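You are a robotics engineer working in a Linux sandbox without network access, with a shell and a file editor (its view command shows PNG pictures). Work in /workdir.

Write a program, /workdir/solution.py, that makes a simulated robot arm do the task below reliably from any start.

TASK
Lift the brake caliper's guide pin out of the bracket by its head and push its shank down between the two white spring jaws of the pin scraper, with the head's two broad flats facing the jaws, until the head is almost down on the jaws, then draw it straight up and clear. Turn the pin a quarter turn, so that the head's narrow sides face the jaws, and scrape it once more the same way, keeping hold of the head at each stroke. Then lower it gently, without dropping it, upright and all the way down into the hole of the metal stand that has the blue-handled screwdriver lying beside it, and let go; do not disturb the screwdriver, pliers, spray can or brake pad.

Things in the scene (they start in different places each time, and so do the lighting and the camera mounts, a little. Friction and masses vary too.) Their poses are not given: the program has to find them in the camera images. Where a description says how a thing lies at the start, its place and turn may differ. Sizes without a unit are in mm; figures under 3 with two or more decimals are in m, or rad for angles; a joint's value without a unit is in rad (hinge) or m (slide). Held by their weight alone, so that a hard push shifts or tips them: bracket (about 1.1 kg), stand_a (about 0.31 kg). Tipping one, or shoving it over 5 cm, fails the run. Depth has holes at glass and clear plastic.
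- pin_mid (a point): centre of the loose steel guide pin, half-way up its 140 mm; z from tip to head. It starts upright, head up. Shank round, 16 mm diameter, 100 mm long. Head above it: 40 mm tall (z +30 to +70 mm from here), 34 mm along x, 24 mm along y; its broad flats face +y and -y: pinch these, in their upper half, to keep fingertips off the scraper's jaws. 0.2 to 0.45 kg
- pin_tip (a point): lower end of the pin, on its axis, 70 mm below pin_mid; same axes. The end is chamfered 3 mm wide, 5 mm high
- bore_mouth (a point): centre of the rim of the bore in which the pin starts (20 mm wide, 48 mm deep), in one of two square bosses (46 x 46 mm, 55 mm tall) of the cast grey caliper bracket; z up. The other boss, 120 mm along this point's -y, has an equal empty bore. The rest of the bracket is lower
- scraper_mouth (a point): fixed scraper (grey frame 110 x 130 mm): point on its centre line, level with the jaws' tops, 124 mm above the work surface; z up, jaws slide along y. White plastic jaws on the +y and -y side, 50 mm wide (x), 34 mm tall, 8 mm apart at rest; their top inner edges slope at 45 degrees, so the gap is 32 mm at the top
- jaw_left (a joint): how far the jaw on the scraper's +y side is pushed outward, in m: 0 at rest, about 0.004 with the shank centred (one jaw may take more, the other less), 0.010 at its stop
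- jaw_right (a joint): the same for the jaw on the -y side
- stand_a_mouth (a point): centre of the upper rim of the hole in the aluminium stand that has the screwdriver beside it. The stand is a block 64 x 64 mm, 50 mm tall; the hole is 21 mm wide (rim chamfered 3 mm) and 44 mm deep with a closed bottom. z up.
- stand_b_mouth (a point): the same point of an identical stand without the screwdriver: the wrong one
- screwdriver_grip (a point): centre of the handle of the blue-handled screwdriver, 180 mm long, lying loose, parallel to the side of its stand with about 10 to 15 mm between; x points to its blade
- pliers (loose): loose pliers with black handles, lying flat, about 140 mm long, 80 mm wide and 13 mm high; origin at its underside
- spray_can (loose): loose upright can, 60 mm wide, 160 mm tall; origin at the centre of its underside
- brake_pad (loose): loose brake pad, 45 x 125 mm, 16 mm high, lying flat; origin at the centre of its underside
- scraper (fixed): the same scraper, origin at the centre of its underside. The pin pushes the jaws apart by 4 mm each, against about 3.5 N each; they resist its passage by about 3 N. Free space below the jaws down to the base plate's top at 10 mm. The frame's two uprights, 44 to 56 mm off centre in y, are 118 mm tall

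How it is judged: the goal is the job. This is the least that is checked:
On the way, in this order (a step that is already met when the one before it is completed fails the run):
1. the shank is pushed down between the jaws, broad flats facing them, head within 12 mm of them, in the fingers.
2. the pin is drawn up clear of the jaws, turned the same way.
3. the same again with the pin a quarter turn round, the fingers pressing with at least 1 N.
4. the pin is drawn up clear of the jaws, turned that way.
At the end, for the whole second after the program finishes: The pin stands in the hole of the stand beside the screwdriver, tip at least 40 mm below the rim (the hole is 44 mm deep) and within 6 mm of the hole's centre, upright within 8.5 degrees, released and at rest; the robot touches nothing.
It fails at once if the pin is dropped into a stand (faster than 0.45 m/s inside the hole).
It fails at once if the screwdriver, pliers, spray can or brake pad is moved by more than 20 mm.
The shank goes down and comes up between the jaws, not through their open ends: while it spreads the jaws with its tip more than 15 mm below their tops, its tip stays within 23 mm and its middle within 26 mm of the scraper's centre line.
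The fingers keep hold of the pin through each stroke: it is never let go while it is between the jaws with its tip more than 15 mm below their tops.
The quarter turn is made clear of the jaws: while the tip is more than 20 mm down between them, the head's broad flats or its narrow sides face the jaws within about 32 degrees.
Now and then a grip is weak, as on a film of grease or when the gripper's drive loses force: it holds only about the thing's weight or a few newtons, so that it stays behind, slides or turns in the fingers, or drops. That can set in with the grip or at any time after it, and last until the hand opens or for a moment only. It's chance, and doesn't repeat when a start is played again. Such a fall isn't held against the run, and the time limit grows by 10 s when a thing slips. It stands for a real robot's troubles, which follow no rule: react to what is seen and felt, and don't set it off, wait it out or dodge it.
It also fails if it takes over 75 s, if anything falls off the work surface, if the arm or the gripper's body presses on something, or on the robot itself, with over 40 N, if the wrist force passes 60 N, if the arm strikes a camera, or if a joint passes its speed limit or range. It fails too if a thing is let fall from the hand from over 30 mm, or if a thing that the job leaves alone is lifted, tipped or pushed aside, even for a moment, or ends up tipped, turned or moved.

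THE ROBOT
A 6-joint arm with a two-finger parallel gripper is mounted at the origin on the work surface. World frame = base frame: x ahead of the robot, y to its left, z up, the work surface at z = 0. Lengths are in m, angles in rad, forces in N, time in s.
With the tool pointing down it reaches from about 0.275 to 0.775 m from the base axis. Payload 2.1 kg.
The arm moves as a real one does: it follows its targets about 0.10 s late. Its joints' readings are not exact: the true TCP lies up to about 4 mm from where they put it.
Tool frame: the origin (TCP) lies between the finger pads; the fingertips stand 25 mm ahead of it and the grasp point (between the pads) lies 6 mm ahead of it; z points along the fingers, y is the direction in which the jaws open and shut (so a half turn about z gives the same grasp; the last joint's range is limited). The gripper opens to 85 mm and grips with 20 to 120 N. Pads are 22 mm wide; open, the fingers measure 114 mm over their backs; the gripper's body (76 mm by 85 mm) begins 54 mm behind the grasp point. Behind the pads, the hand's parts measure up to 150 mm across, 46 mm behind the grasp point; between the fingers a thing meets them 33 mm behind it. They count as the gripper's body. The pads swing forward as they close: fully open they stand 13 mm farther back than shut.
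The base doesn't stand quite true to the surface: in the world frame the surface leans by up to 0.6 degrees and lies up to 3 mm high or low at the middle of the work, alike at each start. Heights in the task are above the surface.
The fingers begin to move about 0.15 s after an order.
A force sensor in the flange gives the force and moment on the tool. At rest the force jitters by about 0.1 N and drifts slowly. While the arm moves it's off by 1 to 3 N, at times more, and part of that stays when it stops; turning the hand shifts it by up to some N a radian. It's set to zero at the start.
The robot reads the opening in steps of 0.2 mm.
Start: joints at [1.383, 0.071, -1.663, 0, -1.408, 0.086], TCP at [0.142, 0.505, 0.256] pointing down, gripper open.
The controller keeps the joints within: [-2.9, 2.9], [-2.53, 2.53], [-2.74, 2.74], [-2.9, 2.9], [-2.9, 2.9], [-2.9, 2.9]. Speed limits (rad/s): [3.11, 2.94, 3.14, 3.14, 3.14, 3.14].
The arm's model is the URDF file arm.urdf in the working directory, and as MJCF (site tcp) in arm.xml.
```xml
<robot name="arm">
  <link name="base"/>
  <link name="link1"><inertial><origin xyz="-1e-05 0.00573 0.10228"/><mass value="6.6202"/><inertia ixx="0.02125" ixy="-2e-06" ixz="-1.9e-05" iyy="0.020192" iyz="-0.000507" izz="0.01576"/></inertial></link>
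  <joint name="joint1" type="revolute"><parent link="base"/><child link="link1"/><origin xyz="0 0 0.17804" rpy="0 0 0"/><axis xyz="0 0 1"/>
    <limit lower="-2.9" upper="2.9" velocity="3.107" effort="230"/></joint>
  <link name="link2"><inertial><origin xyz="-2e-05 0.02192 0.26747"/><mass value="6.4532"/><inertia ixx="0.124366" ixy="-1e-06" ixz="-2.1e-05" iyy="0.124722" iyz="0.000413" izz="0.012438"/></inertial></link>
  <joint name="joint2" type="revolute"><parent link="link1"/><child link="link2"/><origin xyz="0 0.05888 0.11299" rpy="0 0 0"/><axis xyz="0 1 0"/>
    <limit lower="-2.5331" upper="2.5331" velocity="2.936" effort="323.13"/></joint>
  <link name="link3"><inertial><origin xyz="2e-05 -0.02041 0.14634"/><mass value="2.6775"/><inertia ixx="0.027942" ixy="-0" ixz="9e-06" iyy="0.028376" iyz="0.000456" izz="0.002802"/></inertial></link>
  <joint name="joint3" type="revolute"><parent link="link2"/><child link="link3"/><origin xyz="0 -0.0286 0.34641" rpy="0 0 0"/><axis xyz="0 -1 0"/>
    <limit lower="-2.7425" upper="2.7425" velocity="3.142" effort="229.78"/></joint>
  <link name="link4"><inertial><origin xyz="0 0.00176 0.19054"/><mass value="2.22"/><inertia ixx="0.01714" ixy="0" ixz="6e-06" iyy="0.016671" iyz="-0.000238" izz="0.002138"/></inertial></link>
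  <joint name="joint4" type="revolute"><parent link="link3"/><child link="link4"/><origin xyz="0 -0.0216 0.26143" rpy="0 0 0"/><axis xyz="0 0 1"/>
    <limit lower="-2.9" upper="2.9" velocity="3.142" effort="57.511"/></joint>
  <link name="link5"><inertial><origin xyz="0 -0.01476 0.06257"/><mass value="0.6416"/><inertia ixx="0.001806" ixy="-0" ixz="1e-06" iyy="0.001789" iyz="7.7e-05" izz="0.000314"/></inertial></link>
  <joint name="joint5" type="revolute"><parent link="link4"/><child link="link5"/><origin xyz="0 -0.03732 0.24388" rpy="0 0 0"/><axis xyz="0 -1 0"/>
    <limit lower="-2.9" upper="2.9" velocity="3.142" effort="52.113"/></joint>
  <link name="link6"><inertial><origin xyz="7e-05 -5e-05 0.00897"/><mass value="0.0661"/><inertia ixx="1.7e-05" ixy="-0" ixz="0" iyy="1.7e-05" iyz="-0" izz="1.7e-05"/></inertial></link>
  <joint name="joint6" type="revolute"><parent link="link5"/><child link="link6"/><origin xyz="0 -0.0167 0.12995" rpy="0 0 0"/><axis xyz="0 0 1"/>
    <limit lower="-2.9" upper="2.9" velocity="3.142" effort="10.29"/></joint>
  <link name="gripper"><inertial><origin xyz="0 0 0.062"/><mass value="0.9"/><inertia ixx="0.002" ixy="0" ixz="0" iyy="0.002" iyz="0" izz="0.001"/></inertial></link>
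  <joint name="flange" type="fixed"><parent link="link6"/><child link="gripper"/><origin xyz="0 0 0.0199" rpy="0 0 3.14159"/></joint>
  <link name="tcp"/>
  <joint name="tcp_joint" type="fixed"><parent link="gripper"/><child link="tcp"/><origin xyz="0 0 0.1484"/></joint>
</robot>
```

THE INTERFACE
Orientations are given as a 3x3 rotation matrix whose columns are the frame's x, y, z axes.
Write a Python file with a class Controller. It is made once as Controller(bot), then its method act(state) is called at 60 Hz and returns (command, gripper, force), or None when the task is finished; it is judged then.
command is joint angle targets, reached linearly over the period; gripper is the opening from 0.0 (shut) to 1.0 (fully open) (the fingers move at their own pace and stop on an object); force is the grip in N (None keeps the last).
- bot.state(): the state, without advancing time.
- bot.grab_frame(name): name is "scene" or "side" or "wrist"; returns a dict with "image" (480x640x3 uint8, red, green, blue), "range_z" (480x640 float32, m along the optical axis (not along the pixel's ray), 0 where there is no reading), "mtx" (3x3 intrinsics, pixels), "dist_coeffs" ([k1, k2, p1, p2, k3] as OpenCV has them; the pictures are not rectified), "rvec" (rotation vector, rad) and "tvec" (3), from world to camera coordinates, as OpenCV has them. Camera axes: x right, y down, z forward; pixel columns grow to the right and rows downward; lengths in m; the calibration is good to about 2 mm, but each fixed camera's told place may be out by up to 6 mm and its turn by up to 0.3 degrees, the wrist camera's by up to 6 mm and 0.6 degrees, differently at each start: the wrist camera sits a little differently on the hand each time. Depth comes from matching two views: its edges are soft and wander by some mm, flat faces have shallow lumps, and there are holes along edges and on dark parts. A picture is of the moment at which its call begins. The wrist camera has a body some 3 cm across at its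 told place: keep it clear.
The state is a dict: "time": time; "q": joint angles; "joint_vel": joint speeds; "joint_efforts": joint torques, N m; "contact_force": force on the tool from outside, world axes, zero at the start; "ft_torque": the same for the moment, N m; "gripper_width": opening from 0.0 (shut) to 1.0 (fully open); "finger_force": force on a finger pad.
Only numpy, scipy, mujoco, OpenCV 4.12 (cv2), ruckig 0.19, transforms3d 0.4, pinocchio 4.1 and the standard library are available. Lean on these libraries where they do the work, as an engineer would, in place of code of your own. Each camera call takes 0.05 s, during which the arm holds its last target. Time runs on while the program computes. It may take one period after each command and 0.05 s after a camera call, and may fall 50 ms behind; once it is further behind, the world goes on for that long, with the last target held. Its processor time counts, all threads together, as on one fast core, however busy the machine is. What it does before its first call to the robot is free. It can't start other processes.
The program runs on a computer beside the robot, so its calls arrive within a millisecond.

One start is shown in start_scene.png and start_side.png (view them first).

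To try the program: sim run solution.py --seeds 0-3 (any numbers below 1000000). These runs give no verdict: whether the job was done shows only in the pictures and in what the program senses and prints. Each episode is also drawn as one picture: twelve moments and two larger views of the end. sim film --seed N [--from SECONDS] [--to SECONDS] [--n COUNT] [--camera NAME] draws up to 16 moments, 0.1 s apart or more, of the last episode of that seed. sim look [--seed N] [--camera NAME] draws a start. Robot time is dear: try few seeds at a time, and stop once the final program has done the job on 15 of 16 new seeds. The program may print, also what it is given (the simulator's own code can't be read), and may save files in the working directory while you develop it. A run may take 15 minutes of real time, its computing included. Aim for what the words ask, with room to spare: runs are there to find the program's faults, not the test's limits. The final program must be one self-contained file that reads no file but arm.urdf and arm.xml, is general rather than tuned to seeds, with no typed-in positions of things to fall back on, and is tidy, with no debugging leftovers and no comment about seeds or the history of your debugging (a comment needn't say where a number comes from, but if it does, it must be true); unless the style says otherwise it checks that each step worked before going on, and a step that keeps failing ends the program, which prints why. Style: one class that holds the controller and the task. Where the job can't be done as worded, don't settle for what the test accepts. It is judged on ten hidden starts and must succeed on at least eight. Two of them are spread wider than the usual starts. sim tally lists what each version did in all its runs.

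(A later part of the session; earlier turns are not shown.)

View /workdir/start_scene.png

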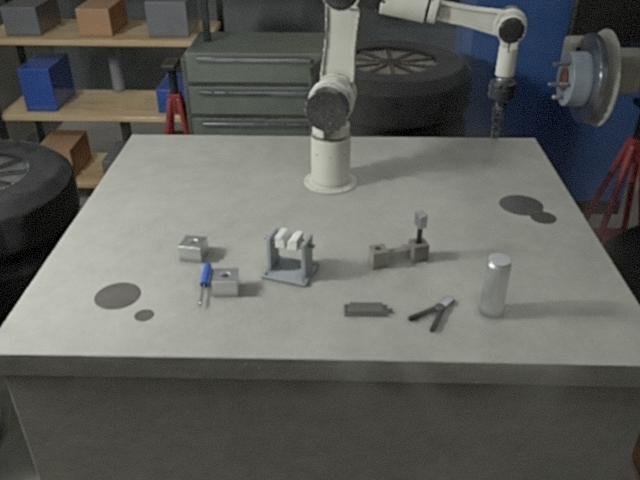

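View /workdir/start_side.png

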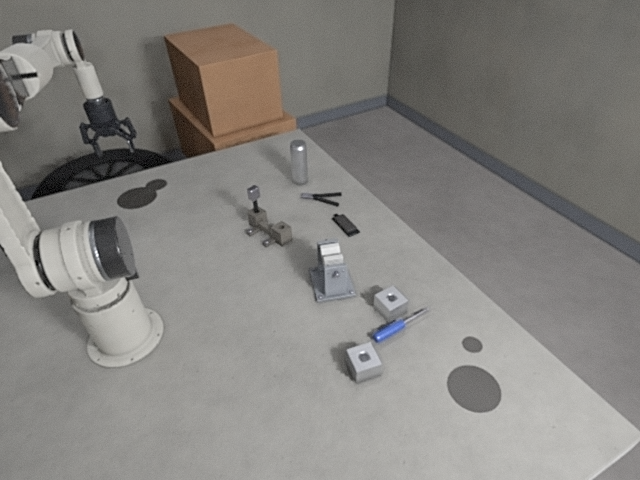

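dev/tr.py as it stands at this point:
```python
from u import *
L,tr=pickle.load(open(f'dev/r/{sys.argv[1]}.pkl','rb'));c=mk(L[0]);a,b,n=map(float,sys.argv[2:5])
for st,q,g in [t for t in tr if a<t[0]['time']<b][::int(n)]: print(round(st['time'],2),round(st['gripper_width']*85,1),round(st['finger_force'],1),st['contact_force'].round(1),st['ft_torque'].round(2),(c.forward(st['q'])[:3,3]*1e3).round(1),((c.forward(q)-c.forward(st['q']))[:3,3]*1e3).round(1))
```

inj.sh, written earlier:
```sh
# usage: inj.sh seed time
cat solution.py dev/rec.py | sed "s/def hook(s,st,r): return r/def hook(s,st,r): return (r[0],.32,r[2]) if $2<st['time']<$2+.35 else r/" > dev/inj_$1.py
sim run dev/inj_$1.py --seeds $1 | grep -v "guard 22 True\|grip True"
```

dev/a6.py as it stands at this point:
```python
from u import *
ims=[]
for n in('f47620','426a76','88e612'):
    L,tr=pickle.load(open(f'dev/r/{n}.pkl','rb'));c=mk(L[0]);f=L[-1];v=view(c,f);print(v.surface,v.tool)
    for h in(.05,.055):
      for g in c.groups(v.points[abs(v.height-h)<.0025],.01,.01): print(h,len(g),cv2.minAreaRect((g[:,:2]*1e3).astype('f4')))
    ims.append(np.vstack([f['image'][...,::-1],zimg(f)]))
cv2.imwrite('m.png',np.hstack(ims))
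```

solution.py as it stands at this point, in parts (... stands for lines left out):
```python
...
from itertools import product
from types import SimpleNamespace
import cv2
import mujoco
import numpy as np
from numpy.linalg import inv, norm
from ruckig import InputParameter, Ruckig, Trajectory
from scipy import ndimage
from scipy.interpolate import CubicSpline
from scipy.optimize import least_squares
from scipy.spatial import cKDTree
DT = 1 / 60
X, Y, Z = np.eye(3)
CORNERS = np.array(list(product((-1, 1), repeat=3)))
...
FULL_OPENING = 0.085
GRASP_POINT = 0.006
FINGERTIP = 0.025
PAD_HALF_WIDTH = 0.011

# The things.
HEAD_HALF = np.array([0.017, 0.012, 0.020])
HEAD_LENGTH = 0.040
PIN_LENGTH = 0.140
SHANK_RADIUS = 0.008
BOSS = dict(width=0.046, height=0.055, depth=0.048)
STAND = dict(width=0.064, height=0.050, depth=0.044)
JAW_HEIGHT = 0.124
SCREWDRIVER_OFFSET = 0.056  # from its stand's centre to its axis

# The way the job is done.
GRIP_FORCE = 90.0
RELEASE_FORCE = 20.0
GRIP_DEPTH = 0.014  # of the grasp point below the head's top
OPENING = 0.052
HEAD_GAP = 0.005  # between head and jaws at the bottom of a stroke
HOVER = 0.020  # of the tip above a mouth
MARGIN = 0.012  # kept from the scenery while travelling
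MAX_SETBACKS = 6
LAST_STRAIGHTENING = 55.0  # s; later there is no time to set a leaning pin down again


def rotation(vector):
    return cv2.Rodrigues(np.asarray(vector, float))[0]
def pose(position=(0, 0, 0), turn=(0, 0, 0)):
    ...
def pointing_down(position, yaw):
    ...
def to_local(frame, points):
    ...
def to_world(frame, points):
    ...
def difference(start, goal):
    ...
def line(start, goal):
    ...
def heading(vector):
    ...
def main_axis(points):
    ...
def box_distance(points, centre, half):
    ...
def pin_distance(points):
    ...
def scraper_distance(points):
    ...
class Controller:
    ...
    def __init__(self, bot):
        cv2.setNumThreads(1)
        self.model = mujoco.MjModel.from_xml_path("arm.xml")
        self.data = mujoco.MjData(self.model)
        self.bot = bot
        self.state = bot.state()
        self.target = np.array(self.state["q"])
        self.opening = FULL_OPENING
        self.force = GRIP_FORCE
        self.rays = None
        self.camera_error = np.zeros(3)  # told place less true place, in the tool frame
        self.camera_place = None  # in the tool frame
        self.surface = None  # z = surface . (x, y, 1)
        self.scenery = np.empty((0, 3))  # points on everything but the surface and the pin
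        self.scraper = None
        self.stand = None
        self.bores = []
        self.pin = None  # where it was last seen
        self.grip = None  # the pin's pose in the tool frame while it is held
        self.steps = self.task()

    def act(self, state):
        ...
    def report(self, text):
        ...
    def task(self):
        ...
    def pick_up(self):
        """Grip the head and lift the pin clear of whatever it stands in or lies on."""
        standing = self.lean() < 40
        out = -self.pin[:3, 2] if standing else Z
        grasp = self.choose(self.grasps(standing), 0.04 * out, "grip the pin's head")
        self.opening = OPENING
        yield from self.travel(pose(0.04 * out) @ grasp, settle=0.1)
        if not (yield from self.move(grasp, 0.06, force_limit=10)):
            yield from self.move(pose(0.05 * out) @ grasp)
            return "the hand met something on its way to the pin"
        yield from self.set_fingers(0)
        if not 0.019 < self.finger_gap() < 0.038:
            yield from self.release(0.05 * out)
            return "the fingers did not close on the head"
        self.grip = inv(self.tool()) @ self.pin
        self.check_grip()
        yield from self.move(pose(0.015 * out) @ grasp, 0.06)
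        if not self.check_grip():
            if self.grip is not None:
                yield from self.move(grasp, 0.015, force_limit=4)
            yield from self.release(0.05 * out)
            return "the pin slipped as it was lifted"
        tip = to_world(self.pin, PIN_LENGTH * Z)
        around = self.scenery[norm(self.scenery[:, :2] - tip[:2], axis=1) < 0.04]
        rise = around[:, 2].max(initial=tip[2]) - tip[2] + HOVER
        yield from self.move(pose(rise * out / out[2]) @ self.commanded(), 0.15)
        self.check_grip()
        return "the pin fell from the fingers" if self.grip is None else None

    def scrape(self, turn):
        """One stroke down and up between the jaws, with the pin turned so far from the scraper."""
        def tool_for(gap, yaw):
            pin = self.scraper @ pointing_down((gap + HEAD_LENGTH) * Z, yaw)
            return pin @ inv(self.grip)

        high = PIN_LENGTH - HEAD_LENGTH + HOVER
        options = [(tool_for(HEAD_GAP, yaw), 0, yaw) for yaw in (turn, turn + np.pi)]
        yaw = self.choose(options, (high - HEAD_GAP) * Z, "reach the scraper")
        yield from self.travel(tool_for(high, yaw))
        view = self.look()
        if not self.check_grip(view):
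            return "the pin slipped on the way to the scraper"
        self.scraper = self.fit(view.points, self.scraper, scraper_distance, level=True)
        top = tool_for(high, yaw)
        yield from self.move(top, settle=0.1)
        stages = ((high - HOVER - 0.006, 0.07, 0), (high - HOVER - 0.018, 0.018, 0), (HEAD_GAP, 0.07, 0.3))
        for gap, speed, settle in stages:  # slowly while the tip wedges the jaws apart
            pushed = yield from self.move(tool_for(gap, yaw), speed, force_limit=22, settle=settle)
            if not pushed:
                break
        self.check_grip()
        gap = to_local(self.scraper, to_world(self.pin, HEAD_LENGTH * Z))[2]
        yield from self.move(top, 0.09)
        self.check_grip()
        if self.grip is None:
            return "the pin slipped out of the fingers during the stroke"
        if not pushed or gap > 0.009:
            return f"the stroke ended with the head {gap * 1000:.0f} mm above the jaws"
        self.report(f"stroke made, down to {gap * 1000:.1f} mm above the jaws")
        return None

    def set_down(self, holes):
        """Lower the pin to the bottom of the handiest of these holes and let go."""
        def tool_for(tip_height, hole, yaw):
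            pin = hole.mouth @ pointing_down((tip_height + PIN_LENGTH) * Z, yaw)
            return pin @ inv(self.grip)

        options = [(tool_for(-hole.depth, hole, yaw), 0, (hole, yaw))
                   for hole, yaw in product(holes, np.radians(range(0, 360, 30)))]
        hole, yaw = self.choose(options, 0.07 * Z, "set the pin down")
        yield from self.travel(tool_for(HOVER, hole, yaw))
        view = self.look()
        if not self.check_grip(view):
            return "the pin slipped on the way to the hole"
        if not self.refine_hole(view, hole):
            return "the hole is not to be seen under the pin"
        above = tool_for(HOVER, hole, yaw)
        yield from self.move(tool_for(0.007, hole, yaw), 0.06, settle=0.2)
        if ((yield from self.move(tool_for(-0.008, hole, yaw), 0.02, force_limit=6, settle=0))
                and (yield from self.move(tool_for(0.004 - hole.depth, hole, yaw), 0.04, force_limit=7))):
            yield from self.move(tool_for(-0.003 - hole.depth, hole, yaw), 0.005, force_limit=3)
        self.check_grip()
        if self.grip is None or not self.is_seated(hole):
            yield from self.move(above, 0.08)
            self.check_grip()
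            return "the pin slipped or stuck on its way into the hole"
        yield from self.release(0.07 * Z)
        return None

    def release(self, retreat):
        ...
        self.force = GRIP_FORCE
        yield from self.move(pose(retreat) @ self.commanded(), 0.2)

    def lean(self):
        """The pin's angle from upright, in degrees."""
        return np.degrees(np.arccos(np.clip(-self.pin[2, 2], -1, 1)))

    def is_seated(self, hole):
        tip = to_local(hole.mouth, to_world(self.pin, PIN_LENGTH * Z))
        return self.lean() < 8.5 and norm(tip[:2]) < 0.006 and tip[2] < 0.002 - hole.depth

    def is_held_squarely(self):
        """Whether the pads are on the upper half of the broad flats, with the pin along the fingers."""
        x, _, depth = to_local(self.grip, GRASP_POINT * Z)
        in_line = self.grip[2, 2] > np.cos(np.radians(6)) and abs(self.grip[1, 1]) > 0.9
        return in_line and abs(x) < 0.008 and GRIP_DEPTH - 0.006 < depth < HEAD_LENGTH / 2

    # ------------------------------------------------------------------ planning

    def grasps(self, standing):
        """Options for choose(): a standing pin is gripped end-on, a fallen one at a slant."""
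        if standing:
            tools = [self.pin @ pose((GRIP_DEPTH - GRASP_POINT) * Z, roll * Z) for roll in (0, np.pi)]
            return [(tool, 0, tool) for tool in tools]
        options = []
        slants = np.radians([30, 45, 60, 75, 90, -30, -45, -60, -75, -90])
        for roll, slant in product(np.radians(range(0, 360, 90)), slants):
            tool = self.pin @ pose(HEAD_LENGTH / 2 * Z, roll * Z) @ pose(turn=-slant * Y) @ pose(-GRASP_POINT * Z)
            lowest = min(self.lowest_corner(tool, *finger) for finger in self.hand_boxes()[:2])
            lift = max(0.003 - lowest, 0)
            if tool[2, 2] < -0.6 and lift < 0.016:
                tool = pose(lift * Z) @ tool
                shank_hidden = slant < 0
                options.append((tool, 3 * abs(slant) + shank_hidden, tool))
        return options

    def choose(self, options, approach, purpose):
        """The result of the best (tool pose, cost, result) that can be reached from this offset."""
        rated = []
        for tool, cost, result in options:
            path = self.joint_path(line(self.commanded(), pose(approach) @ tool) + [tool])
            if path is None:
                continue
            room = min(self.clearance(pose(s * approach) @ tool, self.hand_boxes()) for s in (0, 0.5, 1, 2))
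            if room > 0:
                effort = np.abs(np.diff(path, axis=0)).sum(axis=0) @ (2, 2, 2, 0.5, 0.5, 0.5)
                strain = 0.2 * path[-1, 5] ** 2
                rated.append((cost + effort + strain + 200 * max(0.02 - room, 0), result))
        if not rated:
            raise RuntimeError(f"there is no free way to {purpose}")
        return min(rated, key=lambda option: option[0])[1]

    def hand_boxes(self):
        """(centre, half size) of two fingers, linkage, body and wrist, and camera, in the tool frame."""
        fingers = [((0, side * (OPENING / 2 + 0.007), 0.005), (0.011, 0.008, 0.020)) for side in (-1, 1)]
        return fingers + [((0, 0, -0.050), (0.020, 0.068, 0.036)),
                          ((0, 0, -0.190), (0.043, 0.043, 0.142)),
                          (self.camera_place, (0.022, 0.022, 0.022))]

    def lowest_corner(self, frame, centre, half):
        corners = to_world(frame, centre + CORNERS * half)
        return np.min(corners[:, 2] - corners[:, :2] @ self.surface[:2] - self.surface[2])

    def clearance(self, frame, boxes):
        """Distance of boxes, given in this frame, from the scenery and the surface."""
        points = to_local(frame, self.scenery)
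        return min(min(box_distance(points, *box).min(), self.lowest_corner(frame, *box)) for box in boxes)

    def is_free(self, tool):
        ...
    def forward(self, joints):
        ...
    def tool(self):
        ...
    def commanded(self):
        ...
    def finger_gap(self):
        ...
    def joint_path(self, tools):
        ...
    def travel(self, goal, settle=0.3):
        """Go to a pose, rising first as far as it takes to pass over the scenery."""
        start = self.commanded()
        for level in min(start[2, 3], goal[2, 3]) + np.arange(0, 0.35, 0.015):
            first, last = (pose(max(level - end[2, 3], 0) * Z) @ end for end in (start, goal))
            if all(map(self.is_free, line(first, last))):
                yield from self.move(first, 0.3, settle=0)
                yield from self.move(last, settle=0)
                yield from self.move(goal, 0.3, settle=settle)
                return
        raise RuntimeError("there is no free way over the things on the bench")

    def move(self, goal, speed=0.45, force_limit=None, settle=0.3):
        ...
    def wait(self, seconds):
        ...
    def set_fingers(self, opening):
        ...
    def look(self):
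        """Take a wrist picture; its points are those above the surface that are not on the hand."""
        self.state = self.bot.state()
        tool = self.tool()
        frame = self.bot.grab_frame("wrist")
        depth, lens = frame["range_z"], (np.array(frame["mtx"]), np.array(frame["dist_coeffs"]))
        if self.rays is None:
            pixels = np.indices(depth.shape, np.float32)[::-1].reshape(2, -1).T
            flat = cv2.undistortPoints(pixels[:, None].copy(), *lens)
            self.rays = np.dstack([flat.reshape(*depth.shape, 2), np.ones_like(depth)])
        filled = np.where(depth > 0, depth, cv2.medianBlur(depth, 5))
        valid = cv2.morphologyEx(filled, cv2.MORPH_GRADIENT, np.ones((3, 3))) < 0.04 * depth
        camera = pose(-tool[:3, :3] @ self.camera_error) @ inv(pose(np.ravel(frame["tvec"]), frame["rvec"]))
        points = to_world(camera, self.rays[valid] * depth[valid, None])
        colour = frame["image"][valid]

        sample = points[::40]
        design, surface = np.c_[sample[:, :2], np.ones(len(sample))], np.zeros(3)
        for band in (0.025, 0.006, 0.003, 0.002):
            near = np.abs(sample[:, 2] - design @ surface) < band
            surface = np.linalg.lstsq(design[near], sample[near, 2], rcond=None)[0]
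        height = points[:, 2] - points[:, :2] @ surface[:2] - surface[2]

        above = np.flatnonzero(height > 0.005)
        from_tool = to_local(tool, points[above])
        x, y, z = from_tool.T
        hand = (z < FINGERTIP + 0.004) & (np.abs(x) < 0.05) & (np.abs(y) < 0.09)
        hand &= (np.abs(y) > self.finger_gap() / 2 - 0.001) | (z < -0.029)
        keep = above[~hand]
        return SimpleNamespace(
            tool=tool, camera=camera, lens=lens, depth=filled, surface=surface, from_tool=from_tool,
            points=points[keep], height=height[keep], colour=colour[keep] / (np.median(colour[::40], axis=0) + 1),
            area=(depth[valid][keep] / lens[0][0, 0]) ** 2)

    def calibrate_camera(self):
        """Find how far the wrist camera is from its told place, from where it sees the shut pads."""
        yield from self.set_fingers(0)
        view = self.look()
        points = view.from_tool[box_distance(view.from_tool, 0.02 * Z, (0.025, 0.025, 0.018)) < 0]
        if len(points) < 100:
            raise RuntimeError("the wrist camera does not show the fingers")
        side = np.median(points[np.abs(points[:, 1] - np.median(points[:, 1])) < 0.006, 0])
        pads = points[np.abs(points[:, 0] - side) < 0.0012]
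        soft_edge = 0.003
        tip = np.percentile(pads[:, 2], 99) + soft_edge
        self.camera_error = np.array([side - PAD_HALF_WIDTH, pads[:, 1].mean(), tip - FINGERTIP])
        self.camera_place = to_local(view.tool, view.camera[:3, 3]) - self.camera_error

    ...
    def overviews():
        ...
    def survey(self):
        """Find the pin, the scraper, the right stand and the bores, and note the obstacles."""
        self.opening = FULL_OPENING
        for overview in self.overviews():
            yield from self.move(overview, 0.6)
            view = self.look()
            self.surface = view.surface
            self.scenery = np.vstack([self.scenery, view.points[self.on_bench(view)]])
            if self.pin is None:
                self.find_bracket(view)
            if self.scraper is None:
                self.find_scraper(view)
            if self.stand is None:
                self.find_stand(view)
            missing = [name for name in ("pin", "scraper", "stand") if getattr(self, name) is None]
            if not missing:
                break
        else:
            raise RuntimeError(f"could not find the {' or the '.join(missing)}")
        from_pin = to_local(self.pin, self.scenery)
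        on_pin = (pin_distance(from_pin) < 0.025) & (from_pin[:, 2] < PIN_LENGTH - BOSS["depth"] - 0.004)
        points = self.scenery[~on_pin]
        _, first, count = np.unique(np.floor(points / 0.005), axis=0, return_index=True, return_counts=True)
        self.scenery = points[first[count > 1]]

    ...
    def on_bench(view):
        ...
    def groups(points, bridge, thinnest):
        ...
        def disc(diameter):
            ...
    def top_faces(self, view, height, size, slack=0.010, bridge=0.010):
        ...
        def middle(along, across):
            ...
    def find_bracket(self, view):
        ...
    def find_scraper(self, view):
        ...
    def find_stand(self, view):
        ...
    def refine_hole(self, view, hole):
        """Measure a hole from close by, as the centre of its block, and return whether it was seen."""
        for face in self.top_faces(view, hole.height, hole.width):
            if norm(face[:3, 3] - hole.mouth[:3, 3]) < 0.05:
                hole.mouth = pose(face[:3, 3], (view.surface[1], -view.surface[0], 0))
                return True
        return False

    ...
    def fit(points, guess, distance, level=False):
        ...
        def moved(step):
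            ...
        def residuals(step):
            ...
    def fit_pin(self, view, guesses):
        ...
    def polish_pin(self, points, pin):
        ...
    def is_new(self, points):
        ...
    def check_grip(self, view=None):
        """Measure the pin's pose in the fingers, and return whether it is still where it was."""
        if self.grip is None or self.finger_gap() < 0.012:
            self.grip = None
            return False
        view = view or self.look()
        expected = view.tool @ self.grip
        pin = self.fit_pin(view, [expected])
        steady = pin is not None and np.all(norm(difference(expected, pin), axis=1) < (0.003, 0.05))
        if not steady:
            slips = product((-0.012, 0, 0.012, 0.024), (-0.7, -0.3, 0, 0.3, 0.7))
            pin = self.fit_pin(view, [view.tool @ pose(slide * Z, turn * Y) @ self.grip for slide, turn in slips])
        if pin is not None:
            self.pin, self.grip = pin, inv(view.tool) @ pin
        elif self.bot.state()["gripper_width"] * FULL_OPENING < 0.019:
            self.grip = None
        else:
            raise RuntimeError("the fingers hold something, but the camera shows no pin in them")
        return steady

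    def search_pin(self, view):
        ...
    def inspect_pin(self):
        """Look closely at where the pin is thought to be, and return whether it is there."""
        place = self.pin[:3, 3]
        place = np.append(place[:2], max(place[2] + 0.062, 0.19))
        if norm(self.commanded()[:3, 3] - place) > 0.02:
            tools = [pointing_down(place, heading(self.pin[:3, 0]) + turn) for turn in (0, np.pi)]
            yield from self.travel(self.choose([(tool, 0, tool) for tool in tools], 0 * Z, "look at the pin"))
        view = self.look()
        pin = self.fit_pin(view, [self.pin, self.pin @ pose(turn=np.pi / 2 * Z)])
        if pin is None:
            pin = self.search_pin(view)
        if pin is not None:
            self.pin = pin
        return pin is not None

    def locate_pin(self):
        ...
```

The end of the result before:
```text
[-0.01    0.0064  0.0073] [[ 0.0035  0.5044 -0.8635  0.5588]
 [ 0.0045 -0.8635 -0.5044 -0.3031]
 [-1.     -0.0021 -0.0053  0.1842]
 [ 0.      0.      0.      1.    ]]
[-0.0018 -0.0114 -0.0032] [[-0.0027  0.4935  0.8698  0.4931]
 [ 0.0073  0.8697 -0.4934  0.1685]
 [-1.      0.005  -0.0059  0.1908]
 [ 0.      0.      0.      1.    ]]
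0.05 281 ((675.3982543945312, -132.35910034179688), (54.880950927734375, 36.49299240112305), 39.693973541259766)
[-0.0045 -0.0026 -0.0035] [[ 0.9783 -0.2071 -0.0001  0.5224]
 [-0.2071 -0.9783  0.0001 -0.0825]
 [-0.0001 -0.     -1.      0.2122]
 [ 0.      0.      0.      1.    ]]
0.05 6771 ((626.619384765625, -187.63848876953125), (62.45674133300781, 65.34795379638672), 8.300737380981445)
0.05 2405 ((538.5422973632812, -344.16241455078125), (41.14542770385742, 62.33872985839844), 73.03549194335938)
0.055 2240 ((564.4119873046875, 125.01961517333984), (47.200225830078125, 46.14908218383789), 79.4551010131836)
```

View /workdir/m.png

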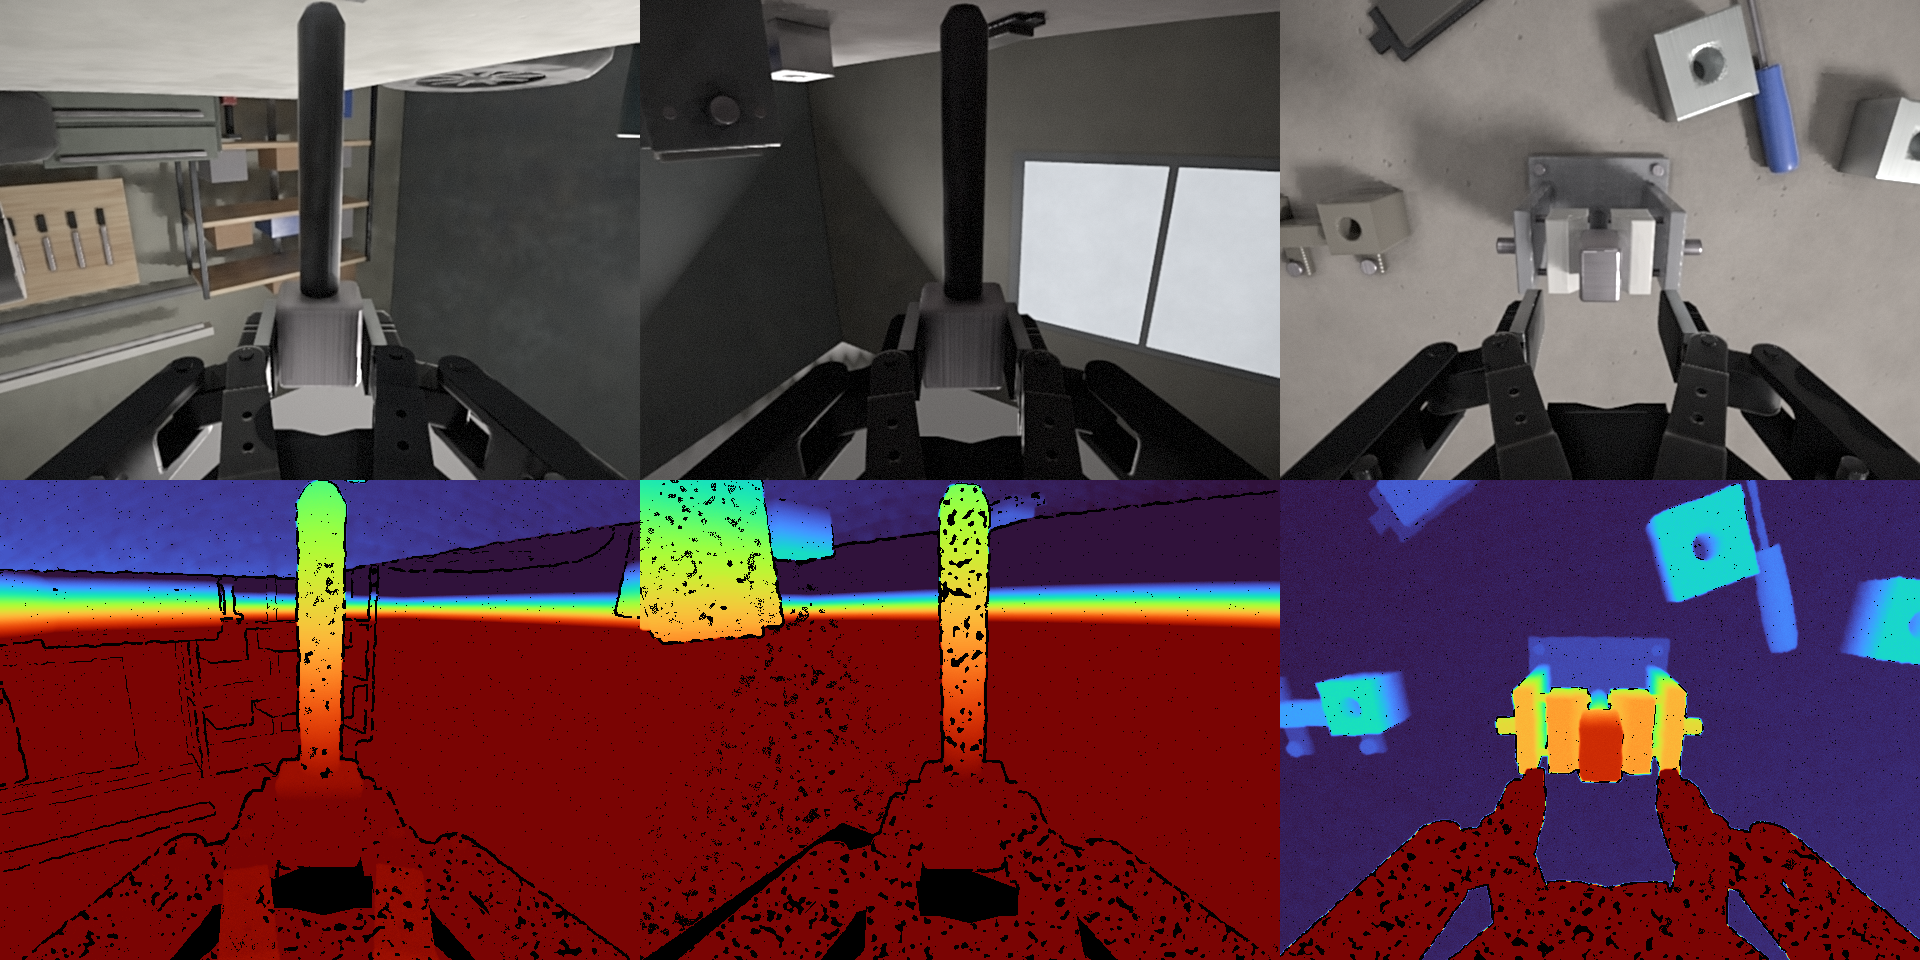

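```bash
cd /workdir; python3 - <<'E'
s=open('solution.py').read()
def rep(a,b):
    global s
    assert s.count(a)==1,a
    s=s.replace(a,b)
rep('''            tools = [self.pin @ pose((GRIP_DEPTH - GRASP_POINT) * Z, roll * Z) for roll in (0, np.pi)]
            return [(tool, 0, tool) for tool in tools]
        options = []
        slants = np.radians([30, 45, 60, 75, 90, -30, -45, -60, -75, -90])
''','''            for roll, shallower in product((0, np.pi), (0, 0.003, 0.006, 0.009, 0.012)):
                tool = self.pin @ pose((GRIP_DEPTH - shallower - GRASP_POINT) * Z, roll * Z)
                options.append((tool, 1000 * shallower, tool))
            return options
        slants = np.radians([35, 45, 55, 70, -35, -45, -55, -70])
''')
rep('''at a slant."""
''','''at a slant."""
        options = []
''')
rep("3 * abs(slant) + shank_hidden","8 * abs(abs(slant) - np.pi / 4) + 4 * shank_hidden")
rep("GRIP_DEPTH - 0.006 < depth","0.004 < depth")
rep('''        options = [(tool_for(-hole.depth, hole, yaw), 0, (hole, yaw))
''','''        slanted = self.grip[2, 2] < np.cos(np.radians(6))
        options = [(tool_for(-hole.depth, hole, yaw), 2 * (slanted and hole is not self.stand), (hole, yaw))
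''')
rep('''        yield from self.travel(tool_for(HOVER, hole, yaw))
        view = self.look()
''','''        above = tool_for(HOVER, hole, yaw)
        yield from self.travel(self.viewpoint(above, hole.mouth[:3, 3]) if slanted else above)
        view = self.look()
''')
rep('''        above = tool_for(HOVER, hole, yaw)
        yield from self.move(tool_for(0.007''','''        above = tool_for(HOVER, hole, yaw)
        if slanted:
            yield from self.travel(above, settle=0.1)
        yield from self.move(tool_for(0.007''')
rep('''    def hand_boxes(self):
''','''    def viewpoint(self, tool, place):
        """This tool pose, shifted so that the camera sees a place past the pin and the fingers."""
        for rise in np.arange(0.02, 0.16, 0.02):
            offset = place - to_world(tool, self.camera_place) - rise * Z
            shifted = pose(offset - tool[:3, 2] * offset[2] / tool[2, 2] + rise * Z) @ tool
            if self.is_free(shifted) and self.joint_path(line(self.commanded(), shifted)) is not None:
                return shifted
        return tool

    def hand_boxes(self):
''')
rep('''        tip = to_local(hole.mouth, to_world(self.pin, PIN_LENGTH * Z))
        return self.lean() < 8.5 and norm(tip[:2]) < 0.006 and tip[2] < 0.002 - hole.depth
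''','''        """Whether the tip is inside this hole's block and as low as the hole's bottom."""
        tip = to_world(self.pin, PIN_LENGTH * Z)
        inside = norm(tip[:2] - hole.mouth[:2, 3]) < 0.015
        return self.lean() < 8.5 and inside and self.height_of(tip) < hole.height - hole.depth + 0.0025
''')
rep('''    def lowest_corner(self, frame, centre, half):
        corners = to_world(frame, centre + CORNERS * half)
        return np.min(corners[:, 2] - corners[:, :2] @ self.surface[:2] - self.surface[2])
''','''    def height_of(self, points):
        return points[..., 2] - points[..., :2] @ self.surface[:2] - self.surface[2]

    def lowest_corner(self, frame, centre, half):
        return self.height_of(to_world(frame, centre + CORNERS * half)).min()
''')
rep('''        design, surface = np.c_[sample[:, :2], np.ones(len(sample))], np.zeros(3)
        for band in (0.025, 0.006, 0.003, 0.002):
            near = np.abs(sample[:, 2] - design @ surface) < band
            surface = np.linalg.lstsq(design[near], sample[near, 2], rcond=None)[0]
        height = points[:, 2] - points[:, :2] @ surface[:2] - surface[2]
''','''        for band in (0.025, 0.006, 0.003, 0.002):
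            near = sample[np.abs(self.height_of(sample)) < band]
            self.surface = np.linalg.lstsq(np.c_[near[:, :2], np.ones(len(near))], near[:, 2], rcond=None)[0]
        height = self.height_of(points)
''')
rep("self.surface = None  # z = surface . (x, y, 1)","self.surface = np.zeros(3)  # z = surface . (x, y, 1), as last seen")
rep(" surface=surface,","")
rep("            self.surface = view.surface\n","")
rep("(view.surface[1], -view.surface[0], 0)","(self.surface[1], -self.surface[0], 0)")
rep('''            if all(map(self.is_free, line(first, last))):
''','''            way = line(first, last)
            if all(map(self.is_free, way)) and self.joint_path(line(start, first) + way) is not None:
''')
rep("high = PIN_LENGTH - HEAD_LENGTH + HOVER","high = SHANK_LENGTH + TIP_CLEAR")
rep("((high - HOVER - 0.006, 0.07, 0), (high - HOVER - 0.018, 0.018, 0)","((SHANK_LENGTH - 0.006, 0.07, 0), (SHANK_LENGTH - 0.018, 0.018, 0)")
rep("PIN_LENGTH = 0.140\n","SHANK_LENGTH = 0.100\nPIN_LENGTH = HEAD_LENGTH + SHANK_LENGTH\n")
rep("HOVER = 0.020  # of the tip above a mouth\n","TIP_CLEAR = 0.028  # between tip and jaws at the top of a stroke\nHOVER = 0.020  # of the tip above a hole\n")
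rep('''        yield from self.move(top, 0.09)
        self.check_grip()
        if self.grip is None:
            return "the pin slipped out of the fingers during the stroke"
''','''        yield from self.move(top, 0.09)
        self.check_grip()
        if self.grip is None:
            return "the pin slipped out of the fingers during the stroke"
        sag = TIP_CLEAR - to_local(self.scraper, to_world(self.pin, PIN_LENGTH * Z))[2]
        if sag > 0.002:
            yield from self.move(pose(sag * Z) @ top, 0.09)
''')
a=s.index("        if self.grip is None or self.finger_gap() < 0.012:");b=s.index("        expected = view.tool @ self.grip")
s=s[:a]+'''        view = view or self.look()
        between_pads = box_distance(view.from_tool, 0.002 * Z, (0.025, 0.008, 0.024)) < 0
        if self.grip is None or self.finger_gap() < 0.012 or between_pads.sum() < 50:
            self.grip = None
            return False
'''+s[b:]
rep('''            tools = [pointing_down(place, heading(self.pin[:3, 0]) + turn) for turn in (0, np.pi)]
''','''            yaw = heading(self.pin[:3, 0] if self.is_standing() else place)
            tools = [pointing_down(place, yaw + turn) for turn in (0, np.pi)]
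''')
rep('''        standing = self.lean() < 40
        out = -self.pin[:3, 2] if standing else Z
        grasp = self.choose(self.grasps(standing),''','''        out = -self.pin[:3, 2] if self.is_standing() else Z
        grasp = self.choose(self.grasps(),''')
rep("def grasps(self, standing):","def grasps(self):")
rep("        if standing:\n","        if self.is_standing():\n")
rep('''    def is_seated(self''','''    def is_standing(self):
        return self.lean() < 40

    def is_seated(self''')
open('solution.py','w').write(s)
E
(bash dev/inj.sh 3 23.7; bash dev/inj.sh 5 14.7; bash dev/inj.sh 6 17.1;  bash dev/inj.sh 7 9.6) | grep -v "drawn\|1 run"
```

```text
seed 3: ran (46.88 s, 1.27 s of it while the program computed)
  peaks (forces smoothed over 0.04 s; joint_speed as a share of its limit): {'wrist_N': 6.45, 'joint_speed': 0.56}
  printed:
      5.0 s:   pin True [497.2 376.3 142.2] tilt 0.1 tip-stand [-47.4 687.7 -42.8]
     16.3 s: stroke made, down to 4.5 mm above the jaws
     23.4 s: stroke made, down to 4.5 mm above the jaws
     25.2 s:   grip none
     25.2 s: the pin slipped on the way to the hole
     28.3 s:   pin True [513.3  16.5   8.8] tilt 87.0 tip-stand [ 79.4 242.2 -43.3]
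     42.6 s:   guard 3 False dF [-0.4  0.7  4.1] max 4.6 left 1.9
     45.4 s:   pin True [ 540.3 -314.3  141.8] tilt 1.0 tip-stand [ -0.2  -1.1 -44.2]
     45.4 s: done: the pin is in its stand, 1.0 degrees from upright
    log dev/r/c8ff6d.pkl
seed 5: ran (46.14 s, 1.04 s of it while the program computed)
  peaks (forces smoothed over 0.04 s; joint_speed as a share of its limit): {'wrist_N': 20.96, 'joint_speed': 0.56}
  printed:
      4.9 s:   pin True [585.4 244.3 141.1] tilt 0.5 tip-stand [-44.7 431.1 -43.2]
     16.1 s:   grip none
     16.1 s: the pin slipped out of the fingers during the stroke
     18.7 s:   pin True [519.8 -83.1 150.5] tilt 0.5 tip-stand [-110.6  104.7  -33.8]
     29.1 s: stroke made, down to 4.5 mm above the jaws
     36.2 s: stroke made, down to 4.5 mm above the jaws
     41.9 s:   guard 3 False dF [-0.4  0.5  4.4] max 4.9 left 3.6
     44.6 s:   pin True [ 628.7 -186.2  139.8] tilt 1.2 tip-stand [ -0.4  -0.6 -43.6]
     44.6 s: done: the pin is in its stand, 1.2 degrees from upright
    log dev/r/559648.pkl
seed 6: ran (33.93 s, 1.96 s of it while the program computed)
  peaks (forces smoothed over 0.04 s; joint_speed as a share of its limit): {'wrist_N': 6.09, 'joint_speed': 0.56}
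  printed:
      4.9 s:   pin True [524.6 279.7 142.9] tilt 0.4 tip-stand [-163.   431.8  -42.7]
     15.9 s: stroke made, down to 4.5 mm above the jaws
     17.7 s:   grip none
     17.7 s: the pin slipped on the way to the scraper
     20.7 s:   pin True [683.6 -34.8   7. ] tilt 93.2 tip-stand [-142.6  103.8  -30.9]
     25.5 s: the pin is askew or low in the fingers: setting it down to grip it anew
     28.6 s: the hole is not to be seen under the pin
     28.6 s: the pin is askew or low in the fingers: setting it down to grip it anew
     29.4 s: the hole is not to be seen under the pin
     29.4 s: the pin is askew or low in the fingers: setting it down to grip it anew
     30.1 s: the hole is not to be seen under the pin
     30.1 s: the pin is askew or low in the fingers: setting it down to grip it anew
     30.9 s: the hole is not to be seen under the pin
     30.9 s: the pin is askew or low in the fingers: setting it down to grip it anew
     31.7 s: the hole is not to be seen under the pin
     31.7 s: the pin is askew or low in the fingers: setting it down to grip it anew
     32.5 s: giving up: too many setbacks, the last being that the hole is not to be seen under the pin
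    log dev/r/695893.pkl
seed 7: ran (28.27 s, 2.51 s of it while the program computed)
  peaks (forces smoothed over 0.04 s; joint_speed as a share of its limit): {'wrist_N': 8.71, 'joint_speed': 0.53}
  printed:
      5.0 s:   pin True [435.  372.5 143.7] tilt 1.0 tip-stand [-109.   628.8  -44. ]
     10.7 s:   grip none
     10.7 s: the pin slipped on the way to the scraper
     13.4 s:   pin True [397.1 122.9  10.7] tilt 87.1 tip-stand [-90.6 507.9 -44. ]
     18.9 s: the pin is askew or low in the fingers: setting it down to grip it anew
     22.7 s: the hole is not to be seen under the pin
     22.7 s: the pin is askew or low in the fingers: setting it down to grip it anew
     23.5 s: the hole is not to be seen under the pin
     23.5 s: the pin is askew or low in the fingers: setting it down to grip it anew
     24.3 s: the hole is not to be seen under the pin
     24.3 s: the pin is askew or low in the fingers: setting it down to grip it anew
     25.1 s: the hole is not to be seen under the pin
     25.1 s: the pin is askew or low in the fingers: setting it down to grip it anew
     26.0 s: the hole is not to be seen under the pin
     26.0 s: the pin is askew or low in the fingers: setting it down to grip it anew
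     26.8 s: giving up: too many setbacks, the last being that the hole is not to be seen under the pin
    log dev/r/018a7d.pkl
```

```bash
cd /workdir; sed -i "s/('f47620','426a76','88e612')/('695893','018a7d')/" dev/a6.py; python3 dev/a6.py; python3 dev/tr.py 559648 19.5 23 6
```

View /workdir/m.png

```text
19.52 51.9 0.0 [ 5.3 -2.4  0.1] [-0.15 -0.32 -0.15] [519.8 -82.9 184.6] [ 0.3 -0.2 -0.1]
19.62 51.9 0.0 [ 5.2 -1.9  0.8] [-0.14 -0.32 -0.15] [520.5 -82.9 184.6] [-0.4 -0.2 -5.4]
19.72 51.9 0.0 [ 5.  -1.9  0.5] [-0.13 -0.31 -0.15] [520.7 -83.  180.9] [-0.7 -0.1 -7.7]
19.82 51.9 0.0 [ 5.1 -2.2 -0. ] [-0.16 -0.3  -0.13] [520.2 -83.1 174.2] [-0.2 -0.  -7. ]
19.92 51.9 0.0 [ 5.3 -2.6  0. ] [-0.15 -0.31 -0.15] [519.9 -83.1 167.7] [-0.   0.  -6.5]
20.02 51.9 0.0 [ 5.1 -2.9  0.3] [-0.15 -0.31 -0.15] [519.9 -83.1 161.6] [-0.   0.1 -6.4]
20.12 51.9 0.0 [ 4.6 -2.4  0.5] [-0.11 -0.3  -0.15] [519.8 -83.1 155.6] [-0.1  0.1 -6.4]
20.22 51.9 0.0 [ 4.8 -2.4 -0.1] [-0.15 -0.29 -0.13] [519.7 -83.1 149.7] [-0.   0.1 -4.1]
20.32 51.9 0.0 [ 4.7 -2.3 -0.3] [-0.13 -0.28 -0.14] [519.4 -83.1 145.6] [ 0.4  0.  -0.1]
20.42 51.9 0.0 [ 4.6 -2.6 -0.1] [-0.15 -0.28 -0.13] [519.5 -83.1 145.1] [0.2 0.1 0.4]
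20.52 51.9 0.0 [ 4.8 -2.1  0. ] [-0.15 -0.29 -0.14] [519.6 -83.1 145.1] [0.2 0.1 0.4]
20.62 51.9 0.0 [ 4.8 -2.5  0.1] [-0.14 -0.3  -0.14] [519.6 -83.1 145.1] [0.2 0.1 0.4]
20.72 51.9 0.0 [ 4.8 -2.5  0.3] [-0.15 -0.3  -0.13] [519.6 -83.1 145.1] [0.1 0.1 0.4]
20.82 41.4 13.9 [-1.4 -3.6 27.3] [-0.51  0.91 -0.27] [519.8 -83.3 145.7] [-0.   0.2 -0.2]
20.92 26.7 12.2 [ 0.8 -0.  20.9] [-0.1   0.63 -0.17] [520.1 -83.8 147.1] [-0.4  0.7 -1.7]
21.02 22.8 89.6 [ 3.7 -1.7  6.7] [ 0.05 -0.12 -0.17] [520.4 -83.3 147. ] [-0.7  0.2 -1.5]
21.17 22.8 89.6 [ 4.  -1.3  6.6] [ 0.08 -0.13 -0.17] [520.4 -83.3 147. ] [-0.7  0.2 -1. ]
21.27 22.8 89.6 [ 6.1 -1.6  4.5] [-0.   -0.53 -0.16] [520.4 -83.3 147. ] [-0.6  0.2  3.7]
21.37 22.8 88.5 [ 5.9 -0.8 -4.2] [ 0.02 -0.42 -0.15] [519.2 -83.1 149.2] [0.7 0.1 7.5]
21.47 22.8 88.5 [ 5.1 -1.5 -4.3] [ 0.03 -0.31 -0.16] [519.1 -83.1 155. ] [0.7 0.  5.4]
21.57 22.8 88.5 [ 4.6 -1.4 -3.6] [-0.01 -0.28 -0.14] [520.  -83.2 159.9] [-0.1  0.1  0.5]
21.67 22.8 88.5 [ 5.6 -1.6 -3.8] [-0.05 -0.48 -0.14] [520.  -83.2 160.7] [-0.2  0.1 -0.2]
21.77 22.8 88.5 [ 6.1 -2.  -3.7] [-0.09 -0.6  -0.15] [520.  -83.1 160.7] [-0.1  0.1 -0.2]
21.92 22.8 88.5 [ 6.  -2.  -3.9] [-0.09 -0.58 -0.14] [520.  -83.  160.7] [-0.1 -0.1 -0.1]
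22.02 22.8 88.5 [ 6.2 -2.1 -4.1] [-0.1  -0.57 -0.14] [519.8 -83.  160.9] [ 0.1 -0.1  4.9]
22.12 22.8 88.4 [ 5.2 -0.9 -6.2] [-0.01 -0.36 -0.14] [518.9 -82.9 164.4] [ 1.1 -0.2 14.8]
22.22 22.8 88.4 [ 5.7 -1.2 -4.6] [ 0.   -0.32 -0.17] [519.2 -82.9 176.9] [ 0.9 -0.2 17.3]
22.32 22.8 88.4 [ 5.1 -1.5 -4.3] [-0.06 -0.32 -0.14] [520.3 -83.1 193.4] [-0.  -0.  15.8]
22.42 22.8 88.4 [ 5.2 -1.6 -3.7] [-0.04 -0.33 -0.14] [520.6 -83.1 208.9] [-0.2 -0.  15.3]
22.52 22.8 88.4 [ 4.7 -2.8 -5. ] [-0.06 -0.33 -0.14] [520.6 -83.1 223.6] [-0.  -0.  15.6]
22.62 22.8 88.3 [ 4.7 -1.8 -4. ] [-0.03 -0.34 -0.15] [520.6 -83.1 238.3] [ 0.  -0.  15.9]
22.72 22.8 88.6 [ 4.5 -2.  -2.5] [-0.16 -0.31 -0.15] [520.8 -83.2 253.4] [-0.   0.1 15.3]
22.82 22.8 88.6 [ 4.5 -2.2 -2.7] [-0.16 -0.3  -0.14] [521.  -83.3 267.8] [-0.2  0.1  9.5]
22.92 22.8 88.6 [ 4.4 -2.2 -1.7] [-0.17 -0.3  -0.12] [521.5 -83.3 277.1] [-0.6  0.1  1.2]
Traceback (most recent call last):
  File "/workdir/dev/a6.py", line 4, in <module>
    L,tr=pickle.load(open(f'dev/r/{n}.pkl','rb'));c=mk(L[0]);f=L[-1];v=view(c,f);print(v.surface,v.tool)
                                                                                       ^^^^^^^^^
AttributeError: 'types.SimpleNamespace' object has no attribute 'surface'
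```

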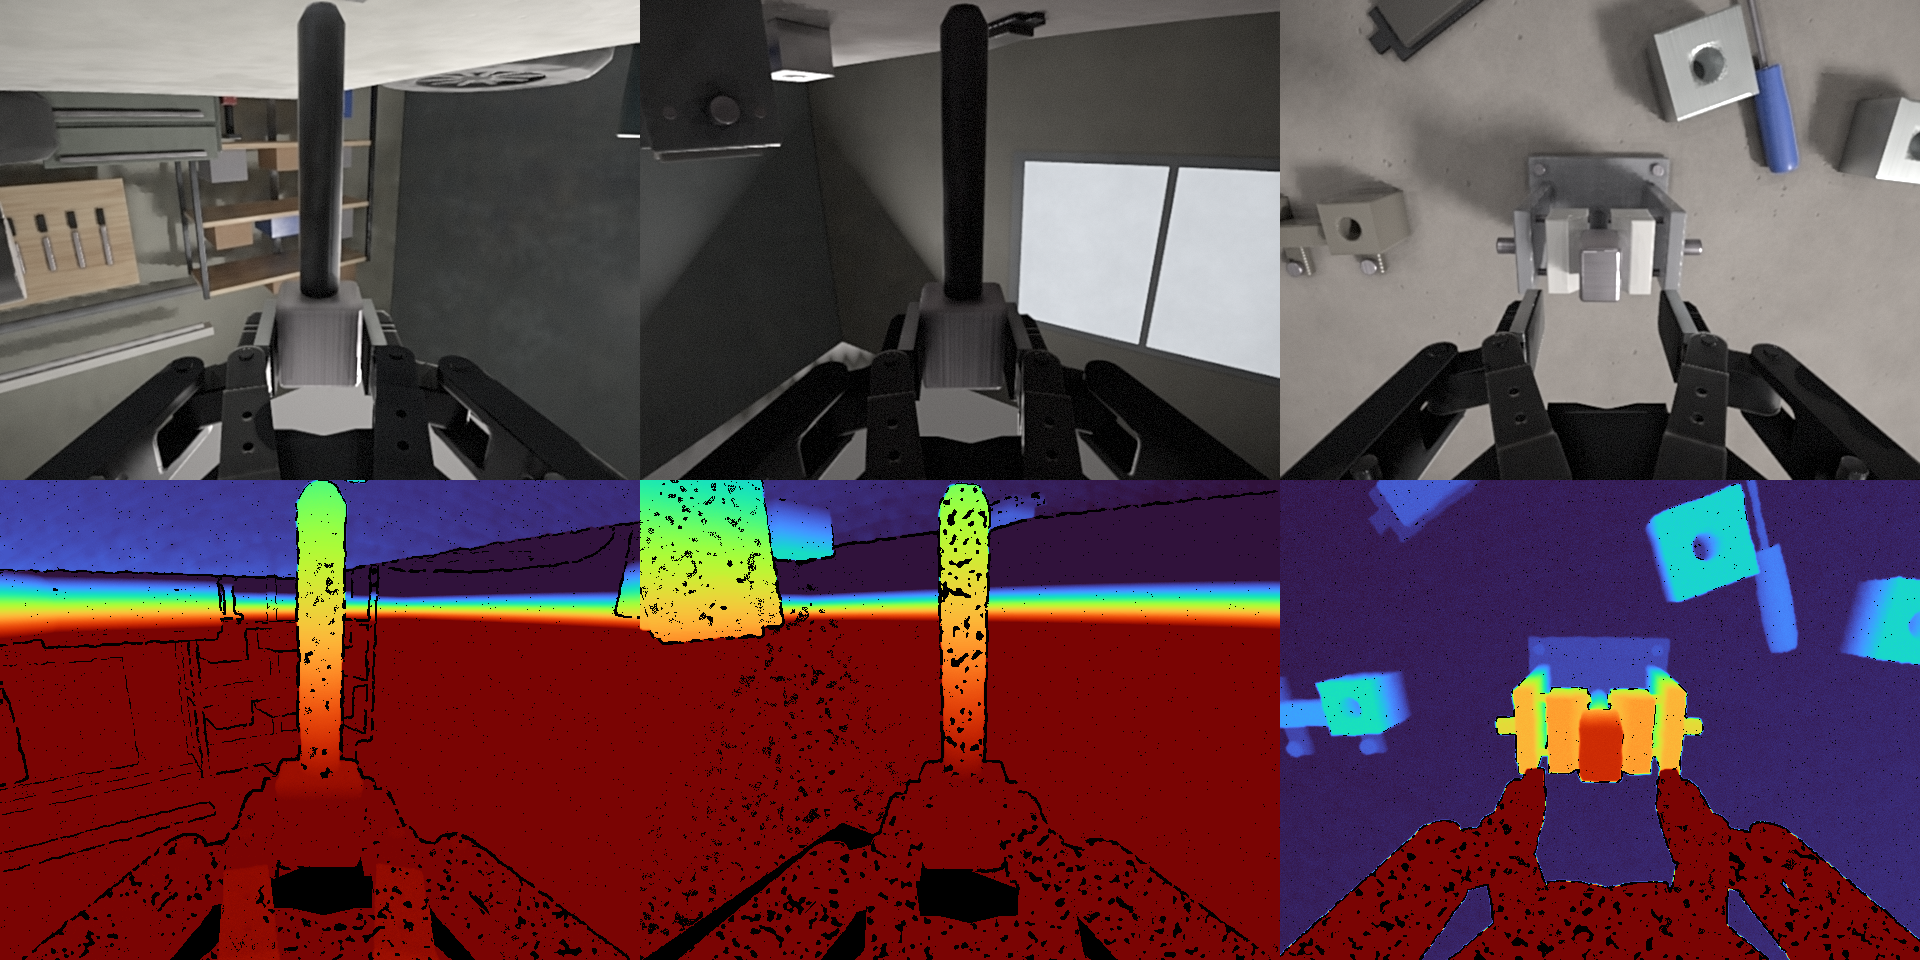

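```bash
cd /workdir; sed -i "s/v.surface/c.surface/" dev/a6.py; python3 - <<'E'
s=open('solution.py').read()
def rep(a,b):
    global s
    assert s.count(a)==1,a
    s=s.replace(a,b)
rep("        soft_edge = 0.003\n","        soft_edge = 0.006  # so much of the pads' ends is lost in the depth picture\n")
rep("GRIP_DEPTH = 0.014","GRIP_DEPTH = 0.015")
rep("        fingers = [((0, side * (OPENING / 2 + 0.007), 0.005), (0.011, 0.008, 0.020)) for side in (-1, 1)]\n","""        inner, outer = HEAD_HALF[1], OPENING / 2 + 0.015  # what a finger sweeps as it closes
        fingers = [((0, side * (outer + inner) / 2, FINGERTIP - 0.020), (PAD_HALF_WIDTH, (outer - inner) / 2, 0.020))
                   for side in (-1, 1)]
""")
rep("if room > 0:","if room > 0.001:")
rep("(0, 0.003, 0.006, 0.009, 0.012)","np.arange(0, 0.013, 0.002)")
open('solution.py','w').write(s)
E
python3 dev/a6.py
```

View /workdir/m.png

```text
[-0.0149  0.002   0.008 ] [[ 0.0016 -1.     -0.0033  0.6873]
 [-0.3413  0.0025 -0.9399 -0.1335]
 [ 0.9399  0.0026 -0.3413  0.1888]
 [ 0.      0.      0.      1.    ]]
0.05 3823 ((504.2667236328125, -197.47988891601562), (56.10501480102539, 62.76022720336914), 33.84360122680664)
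0.05 856 ((666.75146484375, -173.6070098876953), (19.454357147216797, 27.791166305541992), 4.4510722160339355)
0.05 629 ((706.1079711914062, -172.10369873046875), (18.01465606689453, 21.644594192504883), 2.9852795600891113)
[-0.0148 -0.0074  0.0052] [[-0.2826  0.8724  0.3987  0.4963]
 [ 0.5031  0.4887 -0.7128 -0.173 ]
 [-0.8167 -0.0009 -0.577   0.2153]
 [ 0.      0.      0.      1.    ]]
0.05 4649 ((540.42822265625, -143.9429931640625), (65.06527709960938, 33.46723937988281), 16.27524757385254)
0.05 1614 ((521.6759643554688, -253.9471435546875), (34.30705642700195, 64.44257354736328), 6.655089855194092)
0.05 746 ((561.008544921875, -234.86309814453125), (26.165987014770508, 48.57061004638672), 40.17332458496094)
```

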